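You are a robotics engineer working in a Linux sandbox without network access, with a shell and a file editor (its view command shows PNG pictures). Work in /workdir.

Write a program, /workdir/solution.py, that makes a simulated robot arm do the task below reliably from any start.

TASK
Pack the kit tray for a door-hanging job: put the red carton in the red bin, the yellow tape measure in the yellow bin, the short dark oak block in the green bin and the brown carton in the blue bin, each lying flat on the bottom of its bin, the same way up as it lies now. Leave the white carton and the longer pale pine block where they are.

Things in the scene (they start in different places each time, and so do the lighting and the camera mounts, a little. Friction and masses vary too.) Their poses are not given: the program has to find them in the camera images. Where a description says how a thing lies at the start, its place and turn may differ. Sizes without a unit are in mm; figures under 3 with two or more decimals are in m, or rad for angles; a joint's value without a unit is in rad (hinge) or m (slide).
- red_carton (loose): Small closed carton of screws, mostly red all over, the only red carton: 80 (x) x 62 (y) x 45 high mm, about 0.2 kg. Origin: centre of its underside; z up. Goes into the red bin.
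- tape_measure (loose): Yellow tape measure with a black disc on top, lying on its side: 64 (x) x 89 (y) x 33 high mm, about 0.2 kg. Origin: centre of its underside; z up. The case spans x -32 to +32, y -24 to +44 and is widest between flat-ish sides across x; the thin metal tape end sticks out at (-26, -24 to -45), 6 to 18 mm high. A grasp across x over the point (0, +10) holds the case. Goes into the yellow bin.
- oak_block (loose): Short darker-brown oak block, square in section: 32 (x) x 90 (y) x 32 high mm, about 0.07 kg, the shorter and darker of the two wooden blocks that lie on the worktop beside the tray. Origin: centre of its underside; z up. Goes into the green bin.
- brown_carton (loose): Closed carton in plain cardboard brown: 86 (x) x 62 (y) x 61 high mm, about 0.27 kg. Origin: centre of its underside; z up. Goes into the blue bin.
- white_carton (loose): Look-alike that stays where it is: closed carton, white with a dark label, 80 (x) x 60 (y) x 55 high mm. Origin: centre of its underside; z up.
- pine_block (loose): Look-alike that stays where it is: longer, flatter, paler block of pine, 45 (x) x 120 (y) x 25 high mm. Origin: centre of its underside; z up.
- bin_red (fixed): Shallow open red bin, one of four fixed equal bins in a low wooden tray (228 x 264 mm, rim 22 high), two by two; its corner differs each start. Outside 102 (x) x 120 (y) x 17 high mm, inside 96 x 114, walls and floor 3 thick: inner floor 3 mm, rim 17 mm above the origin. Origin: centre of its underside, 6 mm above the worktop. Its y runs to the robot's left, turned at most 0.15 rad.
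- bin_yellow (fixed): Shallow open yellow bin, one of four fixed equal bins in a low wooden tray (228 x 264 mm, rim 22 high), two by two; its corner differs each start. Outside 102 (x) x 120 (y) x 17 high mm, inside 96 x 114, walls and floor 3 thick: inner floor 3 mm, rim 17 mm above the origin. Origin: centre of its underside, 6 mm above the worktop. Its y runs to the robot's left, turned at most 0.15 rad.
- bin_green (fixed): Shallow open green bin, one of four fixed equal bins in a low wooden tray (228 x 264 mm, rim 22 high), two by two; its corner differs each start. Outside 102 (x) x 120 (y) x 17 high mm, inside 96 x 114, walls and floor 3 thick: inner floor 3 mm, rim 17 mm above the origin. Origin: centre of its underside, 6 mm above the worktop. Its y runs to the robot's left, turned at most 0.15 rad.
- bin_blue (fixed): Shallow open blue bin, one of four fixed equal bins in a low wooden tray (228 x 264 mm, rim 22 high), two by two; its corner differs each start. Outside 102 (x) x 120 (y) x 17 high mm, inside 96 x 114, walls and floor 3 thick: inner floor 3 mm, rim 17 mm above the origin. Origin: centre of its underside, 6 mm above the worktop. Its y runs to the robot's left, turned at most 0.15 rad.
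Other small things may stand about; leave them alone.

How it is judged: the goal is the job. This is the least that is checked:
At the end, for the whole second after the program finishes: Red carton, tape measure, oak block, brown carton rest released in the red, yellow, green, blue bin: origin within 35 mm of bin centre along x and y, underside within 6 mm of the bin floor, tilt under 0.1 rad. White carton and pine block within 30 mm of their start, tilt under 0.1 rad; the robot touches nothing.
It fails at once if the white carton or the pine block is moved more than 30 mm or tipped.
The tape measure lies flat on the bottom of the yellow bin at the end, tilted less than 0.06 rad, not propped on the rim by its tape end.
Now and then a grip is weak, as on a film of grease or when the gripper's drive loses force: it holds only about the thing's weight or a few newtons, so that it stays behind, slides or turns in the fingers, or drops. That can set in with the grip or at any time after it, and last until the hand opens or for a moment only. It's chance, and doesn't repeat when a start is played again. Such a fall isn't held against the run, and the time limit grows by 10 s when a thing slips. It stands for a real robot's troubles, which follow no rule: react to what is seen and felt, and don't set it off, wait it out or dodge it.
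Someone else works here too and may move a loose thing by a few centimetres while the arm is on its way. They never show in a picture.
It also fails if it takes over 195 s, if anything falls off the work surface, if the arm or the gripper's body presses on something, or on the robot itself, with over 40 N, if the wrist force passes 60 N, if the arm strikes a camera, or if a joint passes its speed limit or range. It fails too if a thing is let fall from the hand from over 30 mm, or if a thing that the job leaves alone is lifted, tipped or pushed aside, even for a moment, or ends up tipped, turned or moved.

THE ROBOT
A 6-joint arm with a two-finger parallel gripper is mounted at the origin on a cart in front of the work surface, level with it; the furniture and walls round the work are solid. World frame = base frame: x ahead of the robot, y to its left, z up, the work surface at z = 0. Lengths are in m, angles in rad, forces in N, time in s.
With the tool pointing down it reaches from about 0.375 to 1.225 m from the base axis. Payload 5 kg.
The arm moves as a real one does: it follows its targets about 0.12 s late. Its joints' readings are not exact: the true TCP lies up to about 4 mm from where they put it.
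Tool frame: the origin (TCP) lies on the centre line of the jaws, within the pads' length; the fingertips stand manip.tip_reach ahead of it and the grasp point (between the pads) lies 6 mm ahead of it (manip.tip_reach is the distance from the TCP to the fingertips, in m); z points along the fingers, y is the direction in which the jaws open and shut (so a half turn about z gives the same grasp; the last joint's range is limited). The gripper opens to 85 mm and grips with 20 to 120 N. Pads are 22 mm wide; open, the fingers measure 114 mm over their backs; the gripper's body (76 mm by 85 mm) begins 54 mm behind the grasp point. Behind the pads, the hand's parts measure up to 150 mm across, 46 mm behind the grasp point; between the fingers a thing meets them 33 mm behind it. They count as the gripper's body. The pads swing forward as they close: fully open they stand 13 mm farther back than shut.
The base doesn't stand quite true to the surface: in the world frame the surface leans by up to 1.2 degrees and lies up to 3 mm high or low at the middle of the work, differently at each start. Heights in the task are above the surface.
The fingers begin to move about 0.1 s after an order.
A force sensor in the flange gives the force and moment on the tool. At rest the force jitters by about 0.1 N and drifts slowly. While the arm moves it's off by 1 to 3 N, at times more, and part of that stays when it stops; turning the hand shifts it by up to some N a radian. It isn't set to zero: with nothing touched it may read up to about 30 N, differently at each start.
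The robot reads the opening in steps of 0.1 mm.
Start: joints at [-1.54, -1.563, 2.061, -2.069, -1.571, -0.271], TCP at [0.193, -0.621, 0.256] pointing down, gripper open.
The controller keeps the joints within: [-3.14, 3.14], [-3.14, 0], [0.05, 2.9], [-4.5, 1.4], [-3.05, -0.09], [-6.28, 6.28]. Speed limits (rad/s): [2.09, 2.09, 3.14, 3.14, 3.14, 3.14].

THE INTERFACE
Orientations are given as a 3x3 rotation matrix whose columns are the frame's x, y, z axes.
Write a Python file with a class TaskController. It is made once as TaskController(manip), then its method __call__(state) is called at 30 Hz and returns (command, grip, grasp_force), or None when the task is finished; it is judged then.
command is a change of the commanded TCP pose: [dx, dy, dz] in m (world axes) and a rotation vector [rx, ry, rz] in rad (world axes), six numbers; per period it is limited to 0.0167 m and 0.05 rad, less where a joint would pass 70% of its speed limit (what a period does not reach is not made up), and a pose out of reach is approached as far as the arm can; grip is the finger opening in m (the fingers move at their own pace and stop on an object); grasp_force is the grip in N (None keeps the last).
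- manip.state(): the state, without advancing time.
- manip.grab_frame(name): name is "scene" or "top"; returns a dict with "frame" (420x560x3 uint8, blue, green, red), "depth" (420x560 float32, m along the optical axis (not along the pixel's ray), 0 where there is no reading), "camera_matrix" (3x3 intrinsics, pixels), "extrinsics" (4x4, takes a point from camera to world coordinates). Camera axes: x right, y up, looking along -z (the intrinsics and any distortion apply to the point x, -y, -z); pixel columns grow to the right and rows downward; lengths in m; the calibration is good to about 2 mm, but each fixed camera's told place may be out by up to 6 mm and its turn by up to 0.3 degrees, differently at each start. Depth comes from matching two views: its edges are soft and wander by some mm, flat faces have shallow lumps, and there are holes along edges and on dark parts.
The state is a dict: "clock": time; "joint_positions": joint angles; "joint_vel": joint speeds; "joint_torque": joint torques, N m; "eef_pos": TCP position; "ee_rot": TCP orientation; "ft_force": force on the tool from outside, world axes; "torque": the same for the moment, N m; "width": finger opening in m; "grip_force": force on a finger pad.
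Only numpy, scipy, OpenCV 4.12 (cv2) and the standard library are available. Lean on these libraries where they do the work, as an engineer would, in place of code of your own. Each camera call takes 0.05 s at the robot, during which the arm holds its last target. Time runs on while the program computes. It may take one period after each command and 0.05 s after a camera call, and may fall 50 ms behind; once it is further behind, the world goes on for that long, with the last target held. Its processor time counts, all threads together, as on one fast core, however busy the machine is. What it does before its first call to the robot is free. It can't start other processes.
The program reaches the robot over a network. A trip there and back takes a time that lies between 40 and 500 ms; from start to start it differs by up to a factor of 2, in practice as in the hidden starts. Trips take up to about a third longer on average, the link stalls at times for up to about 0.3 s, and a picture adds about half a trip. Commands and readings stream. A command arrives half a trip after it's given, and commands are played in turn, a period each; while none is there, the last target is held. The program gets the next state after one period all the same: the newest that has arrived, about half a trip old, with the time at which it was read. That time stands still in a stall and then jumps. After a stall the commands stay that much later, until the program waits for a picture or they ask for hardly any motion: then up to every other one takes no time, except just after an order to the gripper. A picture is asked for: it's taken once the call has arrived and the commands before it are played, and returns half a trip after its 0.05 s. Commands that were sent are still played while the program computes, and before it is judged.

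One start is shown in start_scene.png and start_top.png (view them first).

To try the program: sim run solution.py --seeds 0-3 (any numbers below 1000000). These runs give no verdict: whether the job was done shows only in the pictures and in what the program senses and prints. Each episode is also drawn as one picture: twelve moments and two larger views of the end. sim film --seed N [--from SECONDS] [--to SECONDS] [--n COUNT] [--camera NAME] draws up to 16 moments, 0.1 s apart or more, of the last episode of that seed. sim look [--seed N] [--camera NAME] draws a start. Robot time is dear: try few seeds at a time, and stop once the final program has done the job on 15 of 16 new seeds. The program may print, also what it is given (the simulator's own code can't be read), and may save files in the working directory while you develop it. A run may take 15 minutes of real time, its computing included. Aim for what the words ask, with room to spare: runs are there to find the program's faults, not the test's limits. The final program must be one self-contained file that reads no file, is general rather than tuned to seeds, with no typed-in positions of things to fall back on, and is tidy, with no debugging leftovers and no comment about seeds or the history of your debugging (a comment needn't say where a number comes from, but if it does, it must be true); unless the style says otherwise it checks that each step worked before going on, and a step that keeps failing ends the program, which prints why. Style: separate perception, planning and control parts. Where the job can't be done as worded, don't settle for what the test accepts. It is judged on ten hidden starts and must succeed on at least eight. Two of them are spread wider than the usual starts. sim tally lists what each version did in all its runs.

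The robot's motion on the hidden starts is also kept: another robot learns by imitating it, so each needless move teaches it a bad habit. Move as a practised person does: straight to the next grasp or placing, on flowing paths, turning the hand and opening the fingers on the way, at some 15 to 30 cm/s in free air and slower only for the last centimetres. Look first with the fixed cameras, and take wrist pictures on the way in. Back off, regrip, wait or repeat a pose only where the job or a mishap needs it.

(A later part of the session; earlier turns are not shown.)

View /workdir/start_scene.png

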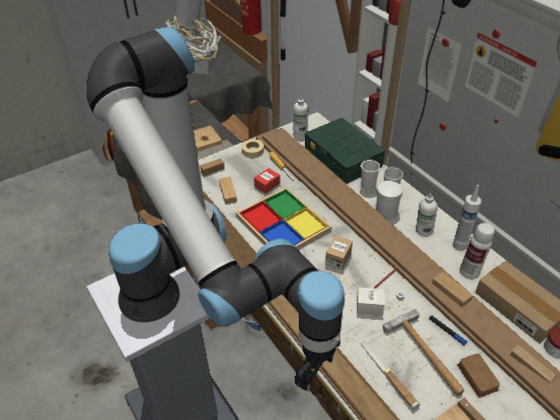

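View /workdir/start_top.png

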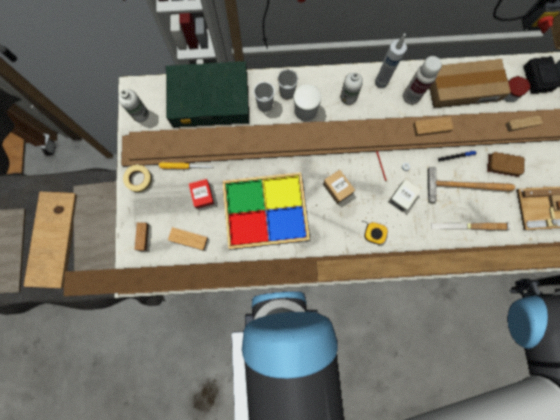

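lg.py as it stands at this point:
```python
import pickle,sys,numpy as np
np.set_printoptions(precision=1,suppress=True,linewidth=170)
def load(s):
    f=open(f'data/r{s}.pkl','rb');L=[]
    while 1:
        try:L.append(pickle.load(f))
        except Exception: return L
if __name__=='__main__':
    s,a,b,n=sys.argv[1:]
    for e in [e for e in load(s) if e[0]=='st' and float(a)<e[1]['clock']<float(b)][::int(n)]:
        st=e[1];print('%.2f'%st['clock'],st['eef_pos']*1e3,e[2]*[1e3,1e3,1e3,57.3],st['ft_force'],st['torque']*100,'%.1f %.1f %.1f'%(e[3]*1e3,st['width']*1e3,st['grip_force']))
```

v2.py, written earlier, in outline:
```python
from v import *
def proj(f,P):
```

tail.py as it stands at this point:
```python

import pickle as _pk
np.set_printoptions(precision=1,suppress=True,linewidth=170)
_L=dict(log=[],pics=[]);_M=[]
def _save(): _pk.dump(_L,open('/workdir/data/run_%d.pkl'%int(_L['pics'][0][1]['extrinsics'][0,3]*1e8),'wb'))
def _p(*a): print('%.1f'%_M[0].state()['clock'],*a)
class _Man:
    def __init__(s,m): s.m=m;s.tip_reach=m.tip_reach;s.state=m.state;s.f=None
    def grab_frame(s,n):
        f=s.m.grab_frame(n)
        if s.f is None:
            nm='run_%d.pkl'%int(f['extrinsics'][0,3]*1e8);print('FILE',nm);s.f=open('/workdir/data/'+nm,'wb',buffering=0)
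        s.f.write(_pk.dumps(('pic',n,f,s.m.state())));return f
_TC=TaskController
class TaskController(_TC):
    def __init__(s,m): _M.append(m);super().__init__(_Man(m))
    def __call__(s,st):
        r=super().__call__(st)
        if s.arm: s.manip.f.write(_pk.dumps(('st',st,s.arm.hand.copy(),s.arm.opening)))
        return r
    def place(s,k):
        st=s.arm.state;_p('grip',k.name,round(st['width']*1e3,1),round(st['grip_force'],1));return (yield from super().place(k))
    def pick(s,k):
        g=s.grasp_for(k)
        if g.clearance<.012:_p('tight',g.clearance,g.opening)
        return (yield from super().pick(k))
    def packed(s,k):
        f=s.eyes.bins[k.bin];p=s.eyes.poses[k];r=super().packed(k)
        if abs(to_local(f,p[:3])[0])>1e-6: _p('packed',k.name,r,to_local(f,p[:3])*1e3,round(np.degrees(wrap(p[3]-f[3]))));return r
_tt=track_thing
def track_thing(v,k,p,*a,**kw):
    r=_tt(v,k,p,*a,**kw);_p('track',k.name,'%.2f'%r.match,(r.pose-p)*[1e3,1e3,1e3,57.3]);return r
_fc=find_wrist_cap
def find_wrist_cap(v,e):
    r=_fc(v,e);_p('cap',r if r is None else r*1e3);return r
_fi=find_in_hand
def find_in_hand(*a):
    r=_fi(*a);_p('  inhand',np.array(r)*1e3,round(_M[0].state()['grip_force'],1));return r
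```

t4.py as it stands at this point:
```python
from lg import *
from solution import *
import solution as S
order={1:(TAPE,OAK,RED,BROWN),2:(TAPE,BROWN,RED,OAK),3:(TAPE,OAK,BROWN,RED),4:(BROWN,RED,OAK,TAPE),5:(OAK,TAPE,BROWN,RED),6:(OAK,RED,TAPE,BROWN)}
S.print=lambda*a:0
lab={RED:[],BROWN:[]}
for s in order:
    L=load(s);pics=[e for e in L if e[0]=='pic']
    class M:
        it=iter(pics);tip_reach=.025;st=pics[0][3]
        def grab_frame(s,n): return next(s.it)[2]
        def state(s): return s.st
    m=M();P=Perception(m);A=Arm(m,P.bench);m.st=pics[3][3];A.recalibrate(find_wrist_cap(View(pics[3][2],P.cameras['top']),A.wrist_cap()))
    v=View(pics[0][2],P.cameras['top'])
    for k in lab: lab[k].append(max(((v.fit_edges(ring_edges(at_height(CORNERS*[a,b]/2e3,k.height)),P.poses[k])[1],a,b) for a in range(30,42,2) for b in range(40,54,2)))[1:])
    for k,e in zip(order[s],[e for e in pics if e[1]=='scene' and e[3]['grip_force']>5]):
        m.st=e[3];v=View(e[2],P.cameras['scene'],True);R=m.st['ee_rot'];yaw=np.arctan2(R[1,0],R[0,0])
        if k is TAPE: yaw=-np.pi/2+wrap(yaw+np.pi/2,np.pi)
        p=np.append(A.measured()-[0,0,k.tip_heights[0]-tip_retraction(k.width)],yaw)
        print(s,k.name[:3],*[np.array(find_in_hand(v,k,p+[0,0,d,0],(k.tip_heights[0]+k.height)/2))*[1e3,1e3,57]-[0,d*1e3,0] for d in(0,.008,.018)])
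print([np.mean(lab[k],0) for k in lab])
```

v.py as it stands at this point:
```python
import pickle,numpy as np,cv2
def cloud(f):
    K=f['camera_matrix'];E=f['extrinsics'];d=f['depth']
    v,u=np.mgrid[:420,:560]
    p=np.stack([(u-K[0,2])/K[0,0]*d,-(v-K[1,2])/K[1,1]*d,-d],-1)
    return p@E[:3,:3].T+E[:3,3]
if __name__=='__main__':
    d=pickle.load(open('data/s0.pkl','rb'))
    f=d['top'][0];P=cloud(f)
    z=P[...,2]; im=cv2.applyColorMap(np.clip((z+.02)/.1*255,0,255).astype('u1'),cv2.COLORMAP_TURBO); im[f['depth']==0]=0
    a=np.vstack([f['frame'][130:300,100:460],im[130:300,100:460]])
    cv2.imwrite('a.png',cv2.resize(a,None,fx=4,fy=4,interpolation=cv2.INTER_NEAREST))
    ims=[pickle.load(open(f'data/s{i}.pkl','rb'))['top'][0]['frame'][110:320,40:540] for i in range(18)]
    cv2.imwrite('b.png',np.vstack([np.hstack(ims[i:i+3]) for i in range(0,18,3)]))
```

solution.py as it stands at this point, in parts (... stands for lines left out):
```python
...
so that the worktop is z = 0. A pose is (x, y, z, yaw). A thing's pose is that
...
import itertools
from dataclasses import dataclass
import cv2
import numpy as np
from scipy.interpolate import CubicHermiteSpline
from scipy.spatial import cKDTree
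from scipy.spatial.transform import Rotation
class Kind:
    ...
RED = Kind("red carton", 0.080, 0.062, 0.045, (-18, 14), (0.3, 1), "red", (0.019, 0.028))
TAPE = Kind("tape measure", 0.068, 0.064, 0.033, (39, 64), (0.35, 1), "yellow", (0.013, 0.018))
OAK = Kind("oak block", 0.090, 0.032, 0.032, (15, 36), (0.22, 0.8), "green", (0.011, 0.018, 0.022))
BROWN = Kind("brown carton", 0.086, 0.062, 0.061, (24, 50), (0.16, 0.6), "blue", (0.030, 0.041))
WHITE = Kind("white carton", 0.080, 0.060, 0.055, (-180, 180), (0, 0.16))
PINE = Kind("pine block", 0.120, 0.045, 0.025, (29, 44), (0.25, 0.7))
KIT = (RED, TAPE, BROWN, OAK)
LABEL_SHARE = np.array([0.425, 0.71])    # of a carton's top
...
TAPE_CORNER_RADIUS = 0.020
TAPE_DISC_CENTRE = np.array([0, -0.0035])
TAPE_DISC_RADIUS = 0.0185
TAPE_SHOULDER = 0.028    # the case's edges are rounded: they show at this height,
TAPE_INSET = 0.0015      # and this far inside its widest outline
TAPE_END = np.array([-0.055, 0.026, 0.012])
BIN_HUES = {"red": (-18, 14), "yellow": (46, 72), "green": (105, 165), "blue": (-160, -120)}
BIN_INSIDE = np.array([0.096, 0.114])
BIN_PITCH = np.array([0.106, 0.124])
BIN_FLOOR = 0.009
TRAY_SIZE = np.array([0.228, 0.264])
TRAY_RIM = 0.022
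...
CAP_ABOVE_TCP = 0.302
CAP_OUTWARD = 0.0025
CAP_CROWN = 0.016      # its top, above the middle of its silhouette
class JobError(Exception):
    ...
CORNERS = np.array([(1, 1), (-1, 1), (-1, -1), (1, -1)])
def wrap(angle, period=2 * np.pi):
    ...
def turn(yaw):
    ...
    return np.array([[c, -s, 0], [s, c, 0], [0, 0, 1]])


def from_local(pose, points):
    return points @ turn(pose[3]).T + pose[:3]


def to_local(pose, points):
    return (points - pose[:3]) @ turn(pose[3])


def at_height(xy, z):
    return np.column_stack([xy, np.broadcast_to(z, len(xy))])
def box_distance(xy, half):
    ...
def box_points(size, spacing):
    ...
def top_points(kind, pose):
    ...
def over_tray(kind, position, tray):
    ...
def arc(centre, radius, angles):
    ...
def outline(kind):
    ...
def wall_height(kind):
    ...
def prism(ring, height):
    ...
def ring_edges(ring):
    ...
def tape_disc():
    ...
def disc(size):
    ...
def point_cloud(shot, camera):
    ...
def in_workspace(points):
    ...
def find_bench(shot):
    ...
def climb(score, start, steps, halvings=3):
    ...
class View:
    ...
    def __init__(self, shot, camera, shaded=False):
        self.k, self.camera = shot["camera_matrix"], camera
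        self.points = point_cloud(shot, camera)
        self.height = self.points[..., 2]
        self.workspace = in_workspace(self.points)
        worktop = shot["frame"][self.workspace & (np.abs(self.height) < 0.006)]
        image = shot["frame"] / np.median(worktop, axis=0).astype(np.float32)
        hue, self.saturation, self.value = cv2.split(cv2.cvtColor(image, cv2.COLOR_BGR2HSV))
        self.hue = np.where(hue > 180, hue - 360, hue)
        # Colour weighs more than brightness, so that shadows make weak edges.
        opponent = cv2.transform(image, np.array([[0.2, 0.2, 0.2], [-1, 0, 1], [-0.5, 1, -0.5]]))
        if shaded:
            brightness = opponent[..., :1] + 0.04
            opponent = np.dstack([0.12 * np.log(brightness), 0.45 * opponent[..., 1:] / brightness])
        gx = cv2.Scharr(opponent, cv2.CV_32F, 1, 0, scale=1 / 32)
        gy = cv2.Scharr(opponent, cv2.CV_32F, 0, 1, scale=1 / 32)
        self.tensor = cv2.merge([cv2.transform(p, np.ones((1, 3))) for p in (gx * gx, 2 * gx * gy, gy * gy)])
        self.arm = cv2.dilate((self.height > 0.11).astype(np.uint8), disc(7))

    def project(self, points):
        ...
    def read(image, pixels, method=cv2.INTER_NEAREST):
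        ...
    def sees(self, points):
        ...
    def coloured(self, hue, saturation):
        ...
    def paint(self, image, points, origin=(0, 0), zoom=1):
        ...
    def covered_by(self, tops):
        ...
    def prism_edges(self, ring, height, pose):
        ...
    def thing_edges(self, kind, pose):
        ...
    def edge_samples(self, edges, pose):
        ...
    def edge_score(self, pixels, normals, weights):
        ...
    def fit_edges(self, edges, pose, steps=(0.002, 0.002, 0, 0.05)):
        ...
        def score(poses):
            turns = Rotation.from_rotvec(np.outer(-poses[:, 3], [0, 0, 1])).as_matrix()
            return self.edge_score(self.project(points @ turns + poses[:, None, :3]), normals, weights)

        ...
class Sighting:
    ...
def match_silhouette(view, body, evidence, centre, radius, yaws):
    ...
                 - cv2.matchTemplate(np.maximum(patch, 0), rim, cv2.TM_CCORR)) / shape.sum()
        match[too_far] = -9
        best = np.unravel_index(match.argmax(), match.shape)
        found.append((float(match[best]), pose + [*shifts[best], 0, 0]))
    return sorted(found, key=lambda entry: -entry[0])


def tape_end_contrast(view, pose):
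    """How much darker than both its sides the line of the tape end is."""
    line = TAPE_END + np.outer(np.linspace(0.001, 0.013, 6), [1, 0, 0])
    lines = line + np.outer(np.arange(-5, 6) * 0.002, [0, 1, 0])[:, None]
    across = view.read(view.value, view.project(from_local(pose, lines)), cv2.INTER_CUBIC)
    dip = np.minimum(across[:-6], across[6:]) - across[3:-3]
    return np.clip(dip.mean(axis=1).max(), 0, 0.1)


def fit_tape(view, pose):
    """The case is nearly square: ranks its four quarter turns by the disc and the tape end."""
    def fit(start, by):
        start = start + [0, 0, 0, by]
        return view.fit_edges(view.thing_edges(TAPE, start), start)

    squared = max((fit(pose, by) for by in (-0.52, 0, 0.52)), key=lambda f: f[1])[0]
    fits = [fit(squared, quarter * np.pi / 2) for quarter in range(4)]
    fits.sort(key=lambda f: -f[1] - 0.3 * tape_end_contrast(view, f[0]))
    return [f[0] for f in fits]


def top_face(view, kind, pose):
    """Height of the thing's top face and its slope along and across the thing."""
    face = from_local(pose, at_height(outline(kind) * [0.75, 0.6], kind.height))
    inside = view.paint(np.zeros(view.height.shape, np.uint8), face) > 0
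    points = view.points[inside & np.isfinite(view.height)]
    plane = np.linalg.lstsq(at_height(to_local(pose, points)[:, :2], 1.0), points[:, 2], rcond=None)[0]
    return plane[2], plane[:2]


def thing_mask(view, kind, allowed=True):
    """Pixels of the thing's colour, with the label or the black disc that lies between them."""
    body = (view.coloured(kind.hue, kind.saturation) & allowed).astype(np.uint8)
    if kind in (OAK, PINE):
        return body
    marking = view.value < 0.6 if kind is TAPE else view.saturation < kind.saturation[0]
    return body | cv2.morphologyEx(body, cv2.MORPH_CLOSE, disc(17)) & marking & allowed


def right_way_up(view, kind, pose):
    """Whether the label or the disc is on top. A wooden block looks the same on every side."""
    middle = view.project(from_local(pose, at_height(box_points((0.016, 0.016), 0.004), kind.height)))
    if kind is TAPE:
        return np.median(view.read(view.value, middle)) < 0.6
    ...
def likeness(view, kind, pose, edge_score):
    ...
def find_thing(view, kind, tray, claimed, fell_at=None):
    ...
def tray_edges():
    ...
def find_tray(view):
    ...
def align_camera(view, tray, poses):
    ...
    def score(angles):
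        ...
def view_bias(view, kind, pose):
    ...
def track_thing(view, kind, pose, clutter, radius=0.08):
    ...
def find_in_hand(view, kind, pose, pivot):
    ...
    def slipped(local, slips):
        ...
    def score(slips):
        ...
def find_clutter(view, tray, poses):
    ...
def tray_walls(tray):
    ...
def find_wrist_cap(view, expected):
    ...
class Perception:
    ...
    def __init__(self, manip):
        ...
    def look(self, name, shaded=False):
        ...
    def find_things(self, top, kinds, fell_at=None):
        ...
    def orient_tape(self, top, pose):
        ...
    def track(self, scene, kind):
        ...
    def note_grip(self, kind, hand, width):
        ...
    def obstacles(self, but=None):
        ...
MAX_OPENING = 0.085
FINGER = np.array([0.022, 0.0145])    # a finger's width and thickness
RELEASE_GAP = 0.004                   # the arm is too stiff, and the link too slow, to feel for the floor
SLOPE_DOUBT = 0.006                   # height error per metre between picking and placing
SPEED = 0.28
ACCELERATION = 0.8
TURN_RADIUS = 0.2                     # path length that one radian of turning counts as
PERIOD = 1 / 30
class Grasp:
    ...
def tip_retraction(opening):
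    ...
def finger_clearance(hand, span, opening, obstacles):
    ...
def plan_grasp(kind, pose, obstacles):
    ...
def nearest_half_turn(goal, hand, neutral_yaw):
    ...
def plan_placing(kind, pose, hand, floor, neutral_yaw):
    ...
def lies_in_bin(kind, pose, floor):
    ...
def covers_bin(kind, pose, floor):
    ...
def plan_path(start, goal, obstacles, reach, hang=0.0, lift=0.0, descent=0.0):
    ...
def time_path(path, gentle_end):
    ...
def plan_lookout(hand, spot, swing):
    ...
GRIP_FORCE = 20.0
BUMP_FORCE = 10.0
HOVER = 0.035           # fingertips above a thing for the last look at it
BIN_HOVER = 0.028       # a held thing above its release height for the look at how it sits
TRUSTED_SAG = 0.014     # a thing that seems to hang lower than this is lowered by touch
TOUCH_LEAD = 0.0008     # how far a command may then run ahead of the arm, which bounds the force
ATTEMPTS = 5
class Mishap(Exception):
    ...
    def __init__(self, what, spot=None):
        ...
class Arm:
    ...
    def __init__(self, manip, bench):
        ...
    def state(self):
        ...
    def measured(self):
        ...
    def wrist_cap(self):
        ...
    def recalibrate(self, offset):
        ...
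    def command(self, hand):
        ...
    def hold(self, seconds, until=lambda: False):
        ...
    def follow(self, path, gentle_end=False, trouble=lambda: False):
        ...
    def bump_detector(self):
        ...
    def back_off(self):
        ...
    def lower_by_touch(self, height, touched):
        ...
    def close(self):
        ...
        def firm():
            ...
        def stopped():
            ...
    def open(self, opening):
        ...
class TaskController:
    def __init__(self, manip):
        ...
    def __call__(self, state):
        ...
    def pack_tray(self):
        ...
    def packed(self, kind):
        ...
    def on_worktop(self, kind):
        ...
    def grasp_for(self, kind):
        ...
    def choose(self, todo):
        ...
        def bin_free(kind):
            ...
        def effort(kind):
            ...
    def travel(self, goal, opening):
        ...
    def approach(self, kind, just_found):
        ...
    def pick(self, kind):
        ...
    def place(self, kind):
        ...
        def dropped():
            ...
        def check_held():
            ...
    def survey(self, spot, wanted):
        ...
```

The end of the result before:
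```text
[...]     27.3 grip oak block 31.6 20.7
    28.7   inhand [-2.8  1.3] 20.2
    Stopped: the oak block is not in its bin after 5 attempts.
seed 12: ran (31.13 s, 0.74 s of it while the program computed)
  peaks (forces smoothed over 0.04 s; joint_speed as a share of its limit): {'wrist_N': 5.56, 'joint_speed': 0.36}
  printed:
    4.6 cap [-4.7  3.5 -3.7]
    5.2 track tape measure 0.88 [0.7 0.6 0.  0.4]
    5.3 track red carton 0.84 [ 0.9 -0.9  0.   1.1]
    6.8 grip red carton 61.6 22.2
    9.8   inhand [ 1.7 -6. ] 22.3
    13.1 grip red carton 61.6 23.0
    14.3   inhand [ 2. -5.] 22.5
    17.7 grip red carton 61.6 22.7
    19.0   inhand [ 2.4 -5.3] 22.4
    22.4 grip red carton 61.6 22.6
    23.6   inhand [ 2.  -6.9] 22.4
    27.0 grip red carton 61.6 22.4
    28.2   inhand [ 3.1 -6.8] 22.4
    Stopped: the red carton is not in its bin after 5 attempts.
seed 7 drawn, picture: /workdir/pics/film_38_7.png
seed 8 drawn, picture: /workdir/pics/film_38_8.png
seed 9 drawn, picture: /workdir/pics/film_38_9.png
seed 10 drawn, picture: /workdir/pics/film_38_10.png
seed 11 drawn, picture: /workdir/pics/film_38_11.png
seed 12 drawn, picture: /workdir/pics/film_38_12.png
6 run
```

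```bash
cd /workdir; sed -i 's/f\[3\]))));return r/f[3]))))\n        return r/' tail.py; python3 lg.py 10 13.9 15.8 1; cat > t5.py <<'E'
from lg import *
from solution import *
from v2 import proj
s=sys.argv[1];L=load(s);pics=[e for e in L if e[0]=='pic']
class M:
    it=iter(pics)
    def grab_frame(s,n): return next(s.it)[2]
P=Perception(M());r=[]
for e in pics[4:]:
    r.append(cv2.resize(cv2.getRectSubPix(e[2]['frame'],(70,70),tuple(np.round(proj(e[2],P.bins['yellow'][:3]+[0,0,.03])))),None,fx=5,fy=5,interpolation=cv2.INTER_CUBIC))
cv2.imwrite('a.png',np.hstack(r))
E
python3 t5.py 10; sed -i 's/\*\[1e3,1e3,57\]-\[0,d\*1e3,0\]/*1e3-[0,d*1e3]/' t4.py; python3 t4.py
```

View /workdir/a.png

```text
13.93 [511.    7.   50.7] [507.   10.3  21.1 -96.2] [ 4.7 24.2 13.5] [-15.4  39.4 -71.2] 0.0 85.0 0.0
13.94 [511.    7.   50.3] [507.   10.3  21.1 -96.2] [ 4.6 24.2 13.5] [-15.5  40.4 -70.5] 0.0 85.0 0.0
13.97 [510.9   7.1  49.6] [507.   10.3  21.1 -96.2] [ 4.6 24.2 13.7] [-14.9  38.5 -70.6] 0.0 85.0 0.0
14.01 [510.9   7.1  49.2] [507.   10.3  21.1 -96.2] [ 4.5 24.1 13.5] [-15.3  38.9 -71.1] 0.0 83.6 0.0
14.06 [511.    7.1  48.9] [507.   10.3  21.1 -96.2] [ 4.6 24.  13.9] [-14.8  39.8 -69.2] 0.0 77.3 0.0
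14.09 [511.    7.1  48.9] [507.   10.3  21.1 -96.2] [ 4.7 24.1 14.1] [-15.4  39.9 -70.6] 0.0 72.8 0.0
14.11 [511.    7.   48.9] [507.   10.3  21.1 -96.2] [ 3.6 24.4 16.3] [-10.4  89.  -71.4] 0.0 70.5 1.0
14.11 [511.    7.   48.9] [507.   10.3  21.1 -96.2] [ 3.6 24.4 16.3] [-10.4  89.  -71.4] 0.0 70.5 1.0
14.13 [511.    7.1  48.8] [507.   10.3  21.1 -96.2] [ 5.  24.1 14.1] [-14.   38.8 -70.3] 0.0 67.0 0.0
14.17 [511.    7.   48.8] [507.   10.3  21.1 -96.2] [-1.7 26.  41.8] [ 50.1 235.3 -78.3] 0.0 62.6 19.4
14.25 [511.3   6.9  49.1] [507.   10.3  21.1 -96.2] [ 2.2 24.9 23.5] [  9.4 130.4 -69.9] 0.0 62.3 19.4
14.28 [511.3   7.   49.1] [507.   10.3  21.6 -96.2] [ 2.1 24.9 23.4] [  9.4 126.5 -69. ] 0.0 62.3 19.4
14.32 [511.3   7.   49.1] [507.   10.3  22.8 -96.2] [ 2.  25.  23.2] [  8.3 124.6 -68.2] 0.0 62.3 19.4
14.35 [511.3   7.   49.1] [507.   10.3  25.  -96.2] [ 2.  24.8 23. ] [  8.  124.6 -70.1] 0.0 62.3 19.4
14.38 [511.3   7.   49.1] [507.   10.3  28.  -96.2] [ 2.1 25.  23.3] [  9.  124.3 -69.8] 0.0 62.3 19.5
14.42 [511.3   7.   49.1] [507.   10.3  31.9 -96.2] [ 2.2 24.9 23. ] [  9.7 125.1 -68.8] 0.0 62.3 19.5
14.45 [511.3   7.   49.1] [507.   10.3  36.6 -96.2] [ 2.  25.  23.2] [  9.9 124.8 -70.4] 0.0 62.3 19.5
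14.47 [511.3   7.   49.1] [507.   10.3  42.1 -96.2] [ 2.2 25.1 23. ] [  8.5 124.5 -68.4] 0.0 62.3 19.5
14.51 [511.3   7.   49.1] [507.   10.3  47.3 -96.2] [ 2.  25.2 23. ] [  9.3 125.7 -68.7] 0.0 62.3 19.5
14.54 [511.3   6.9  49.1] [507.   10.3  51.7 -96.2] [ 2.1 24.8 23.2] [  7.9 124.7 -70. ] 0.0 62.3 19.5
14.57 [511.3   6.9  49.1] [507.   10.3  55.2 -96.2] [ 2.1 24.8 23. ] [  9.7 123.8 -69.1] 0.0 62.3 19.5
14.61 [511.3   7.   49.1] [507.   10.3  57.9 -96.2] [ 2.1 24.8 23. ] [  7.6 123.1 -68.9] 0.0 62.3 19.5
14.64 [511.3   7.   49.1] [507.   10.3  57.  -96.2] [ 2.2 24.9 23.2] [  9.7 123.6 -69.4] 0.0 62.3 19.5
14.68 [511.3   7.   49.1] [507.   10.3  54.8 -96.2] [ 2.2 24.9 22.8] [  8.7 124.1 -68.9] 0.0 62.3 19.5
14.72 [511.3   7.   49.1] [507.   10.3  53.6 -96.2] [ 2.2 24.9 22.9] [  9.1 123.8 -68. ] 0.0 62.3 19.5
14.75 [511.3   7.   49.1] [507.   10.3  53.1 -96.2] [ 2.1 25.1 23.2] [  9.9 125.3 -69.6] 0.0 62.3 19.5
14.78 [511.3   7.   49.1] [507.   10.3  53.1 -96.2] [ 2.1 24.9 22.9] [  7.8 125.  -68.3] 0.0 62.3 19.5
14.79 [511.3   7.   49.1] [507.   10.3  53.1 -96.2] [ 2.  25.1 23. ] [  9.7 124.1 -68.4] 0.0 62.3 19.5
14.82 [511.3   7.   49.1] [507.   10.3  53.1 -96.2] [ 2.1 24.9 23. ] [  8.7 125.  -69.6] 0.0 62.3 19.5
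14.86 [511.3   7.   49.1] [507.   10.3  53.1 -96.2] [ 2.3 24.9 22.9] [  8.4 123.8 -69.7] 0.0 62.3 19.5
14.91 [511.3   7.   49.2] [507.   10.3  53.6 -96.2] [ 4.8 24.5 17.1] [ -4.7  45.9 -69.8] 0.0 62.3 20.6
15.78 [511.5   6.7  80.8] [507.   10.3  54.9 -96.2] [ 4.9 23.9 13.4] [-17.1  37.7 -69.9] 0.0 0.0 0.0
1 tap [ 0.2 -1.5] [-0.  -1.3] [ 0.4 -1.9]
1 oak [ 3. -3.] [ 3.  -3.1] [ 2.7 -3.2]
1 red [-0.7  0.8] [-0.7  0.7] [-0.4  0.2]
1 bro [0. 0.] [-0.2  0.4] [ 0.2 -0.2]
2 tap [-4.2  1.8] [-4.3  1.4] [-3.5  0.4]
2 bro [ 3.9 -1.9] [ 3.9 -2.1] [ 2.6 -4.9]
2 red [ 4.1 -0.3] [3.5 2.5] [4.2 2.5]
2 oak [ 1.9 -1.9] [ 1.3 -1.3] [ 2.4 -1.5]
3 tap [0.4 3. ] [-0.8  3.6] [-0.7  3. ]
3 oak [ 4. -1.] [ 4.  -1.1] [ 3.7 -2.3]
3 bro [ 3.  -1.6] [ 2.6 -1.3] [ 1.3 -0.3]
3 red [-1.2  3.4] [0.  1.1] [0.4 0.9]
4 bro [3.2 0.9] [2.2 0.9] [2.2 1.1]
4 red [ 2.2 -0.9] [ 1.8 -0.9] [ 1.4 -0.7]
4 oak [2.5 3.3] [3.  1.5] [ 1.9 -1. ]
4 tap [-2.2 -3. ] [-1.8 -3.1] [-2.1 -3.8]
5 oak [4.7 0.5] [ 3.6 -0.7] [ 3.2 -2.6]
5 tap [ 3.1 -4.6] [ 3. -8.] [ 3.4 -8.6]
5 bro [ 2.8 -0.3] [ 2.8 -0. ] [ 1.5 -2.6]
5 red [-0.7  6. ] [-1.1  6. ] [-1.1  5.4]
6 oak [2.  1.9] [ 1.2 -0.3] [-0.2  1.1]
6 red [2.9 3.7] [1.5 3.5] [2.6 2.7]
6 tap [-1.3  1.5] [-0.   0.2] [-0.6  0.4]
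6 bro [-1.1 -4.1] [ 0.  -5.4] [ 0.8 -6.7]
[array([34.7, 44. ]), array([36., 44.])]
```

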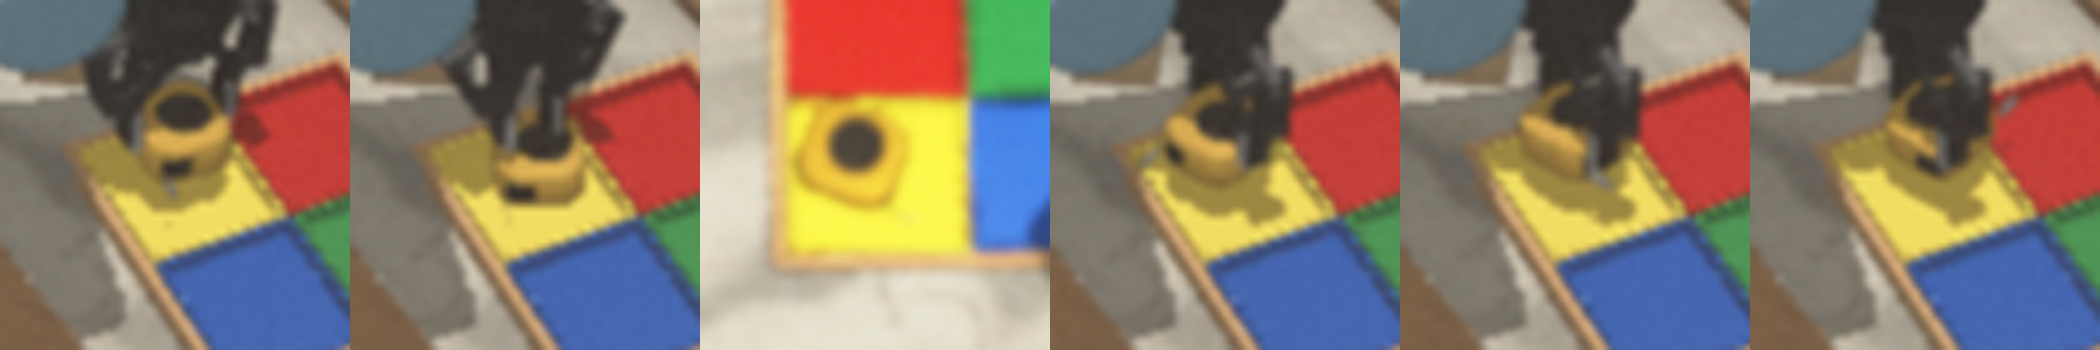

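```bash
cd /workdir; cat > ed.py <<'E'
s=open('solution.py').read()
def rep(a,b):
    global s
    assert s.count(a)==1,(a,s.count(a));s=s.replace(a,b)
def between(a,b,new):
    global s
    i=s.index(a);j=s.index(b,i) if b else len(s);s=s[:i]+new+s[j:]
def save(): open('solution.py','w').write(s)
E
cp solution.py old.py; python3 - <<'E'
from ed import *
between("def tape_end_contrast","def top_face",'''def tape_end_contrast(view, pose):
    """How much darker or greyer than both its sides the line of the tape end is."""
    line = TAPE_END + np.outer(np.linspace(0.001, 0.013, 6), [1, 0, 0])
    pixels = view.project(from_local(pose, line + np.outer(np.arange(-5, 6) * 0.002, [0, 1, 0])[:, None]))
    across = view.read(cv2.merge([view.value, view.saturation]), pixels, cv2.INTER_CUBIC)
    dip = np.minimum(across[:-6], across[6:]) - across[3:-3]
    return np.clip(np.minimum(dip, 0.15).mean(axis=1).max(), 0, 0.1)


def fit_tape(view, pose):
    """The nearly square case at its four quarter turns, ranked by the disc's place and the tape end.

    The fit goes by the case's own shade of yellow, which also sets it off from the yellow bin.
    """
    centre = np.append(TAPE_DISC_CENTRE, TAPE.height)
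    spokes, edge = tape_disc() - centre, outline(TAPE)
    edge = np.vstack([edge, (edge + np.roll(edge, 1, axis=0))[::5] / 2])
    shade = np.median(view.read(view.image, view.project(from_local(pose, centre + 1.3 * spokes))), axis=0)
    unlike = np.linalg.norm(view.image - shade, axis=-1)
    layers = cv2.merge([-np.minimum(unlike / 0.3, 1), np.minimum(view.value, shade.max())])
    inside = np.vstack([at_height(edge * 0.93, TAPE_SHOULDER), centre + 1.15 * spokes])
    outside = np.vstack([at_height(edge * 1.07, TAPE_SHOULDER), centre + 0.85 * spokes])

    def score(poses):
        inner, outer = (view.read(layers, view.project(from_each(poses, points)), cv2.INTER_CUBIC)
                        for points in (inside, outside))
        return (inner - outer)[:, :len(edge), 0].mean(axis=1) + (inner - outer)[:, len(edge):, 1].mean(axis=1)

    def fit(start, by):
        return climb(score, start + [0, 0, 0, by], (0.002, 0.002, 0, 0.06))

    squared = max((fit(pose, by * np.pi / 6) for by in range(12)), key=lambda f: f[1])[0]
    fits = [fit(squared, quarter * np.pi / 2) for quarter in range(4)]
    fits.sort(key=lambda f: -f[1] - tape_end_contrast(view, f[0]))
    print([(round(f[1]*1e3),round(tape_end_contrast(view, f[0])*1e3)) for f in fits])
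    return [f[0] for f in fits]


''')
rep('''        image = shot["frame"] /''','''        self.image = image = shot["frame"] /''')
rep("def to_local(",'''def from_each(poses, points):
    turns = Rotation.from_rotvec(np.outer(-poses[:, 3], [0, 0, 1])).as_matrix()
    return points @ turns + poses[:, None, :3]


def to_local(''')
rep('''            turns = Rotation.from_rotvec(np.outer(-poses[:, 3], [0, 0, 1])).as_matrix()
            return self.edge_score(self.project(points @ turns + poses[:, None, :3]), normals, weights)''','''            return self.edge_score(self.project(from_each(poses, points)), normals, weights)''')
save()
E
cat > t6.py <<'E'
from lg import *
from solution import *
import old
class M:
    def __init__(s,l): s.it=iter(l)
    def grab_frame(s,n): return next(s.it)
for i in range(18):
    d=pickle.load(open(f'data/s{i}.pkl','rb'));l=[d['top'][0],d['scene'][0]]
    P=Perception(M(l));O=old.Perception(M(l));e=P.poses[TAPE]-O.poses[old.TAPE];print('   ',i,len(P.poses),e[:2]*1e3,round(wrap(e[3])*57))
for s in 0,1,2,3,4,5,6,10:
    pics=[e for e in load(s) if e[0]=='pic'];P=Perception(M([e[2] for e in pics]))
    v=View([e[2] for e in pics if e[1]=='top'][-1],P.cameras['top']);m=P.find_things(v,KIT,P.tray);f=P.bins['yellow'];p=P.poses[TAPE]
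    print('   ',s,[k.name for k in m],to_local(f,p[:3])*1e3,round(wrap(p[3]-f[3])*57.3),[round(P.dips[k]*1e3) for k in KIT])
E
OPENBLAS_NUM_THREADS=1 python3 t6.py
```

```text
[(1025, 78), (920, 6), (891, 1), (745, 0)]
    0 6 [-0.5 -0.3] 6
[(943, 61), (936, 0), (867, 0), (752, 1)]
    1 6 [-0.2 -0.3] -2
[(1124, 67), (937, 0), (845, 0), (802, 3)]
    2 6 [-1.   1.3] 4
[(1174, 81), (990, 1), (950, 0), (949, 0)]
    3 6 [-0.7  0.8] -2
[(915, 0), (902, 0), (870, 0), (755, 0)]
    4 6 [ 0.2 -0.5] 8
[(1097, 78), (893, 5), (879, 1), (874, 0)]
    5 6 [-0.5 -0.7] 0
[(1019, 100), (841, 14), (852, 2), (819, 3)]
    6 6 [0.2 0.3] 1
[(946, 100), (912, 0), (850, 2), (715, 5)]
    7 6 [-0.5  0.2] 2
[(1032, 90), (914, 0), (848, 0), (772, 0)]
    8 6 [-0.5  0.5] -5
[(1015, 64), (956, 5), (909, 1), (795, 16)]
    9 6 [0. 0.] -3
[(1048, 25), (899, 0), (850, 3), (766, 3)]
    10 6 [-0.5  0.5] -1
[(914, 26), (884, 0), (769, 1), (634, 2)]
    11 6 [0.  0.7] 3
[(1054, 100), (986, 0), (935, 0), (828, 4)]
    12 6 [-0.2 -0.5] 3
[(1102, 94), (976, 3), (878, 0), (870, 7)]
    13 6 [-0.5 -0.8] 1
[(1063, 95), (964, 0), (883, 0), (761, 0)]
    14 6 [-0.5 -0.5] 1
[(1080, 98), (908, 0), (871, 0), (838, 3)]
    15 6 [-0.3 -0.5] 2
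[(1011, 100), (953, 0), (940, 0), (800, 0)]
    16 6 [0.2 0.5] -1
[(1056, 100), (948, 1), (889, 7), (832, 10)]
    17 6 [ 0.2 -0.2] 1
[(1025, 78), (920, 6), (891, 1), (745, 0)]
[(982, 56), (876, 0), (755, 7), (752, 2)]
    0 [] [1.4 9.9 0. ] 88 [4, 2, 3, 1]
[(943, 61), (936, 0), (867, 0), (752, 1)]
[(979, 68), (769, 0), (696, 0), (645, 3)]
    1 [] [  3.2 -14.4   0. ] -84 [1, 0, 0, 1]
[(1124, 67), (937, 0), (845, 0), (802, 3)]
[(826, 49), (655, 2), (570, 11), (538, 17)]
    2 [] [ -2.3 -12.9   0. ] -85 [5, 1, 4, 3]
[(1174, 81), (990, 1), (950, 0), (949, 0)]
[(840, 47), (878, 3), (769, 0), (651, 15)]
    3 [] [ 5.4 -9.4  0. ] -95 [0, 2, 1, 2]
[(915, 0), (902, 0), (870, 0), (755, 0)]
[(825, 59), (608, 2), (599, 0), (534, 0)]
    4 [] [ 5.9 -8.1  0. ] -94 [2, 7, 1, 4]
[(1097, 78), (893, 5), (879, 1), (874, 0)]
[(813, 85), (590, 0), (541, 20), (560, 0)]
    5 [] [  3.6 -13.1   0. ] -91 [2, 1, 1, 0]
[(1019, 100), (841, 14), (852, 2), (819, 3)]
[(809, 88), (567, 2), (568, 0), (545, 0)]
    6 [] [  1.9 -12.    0. ] -89 [1, 2, 6, 2]
[(1048, 25), (899, 0), (850, 3), (766, 3)]
[(849, 55), (778, 0), (630, 48), (627, 0)]
    10 ['red carton'] [14.7 12.9  0. ] 70 [0, 2, 0, 0]
```

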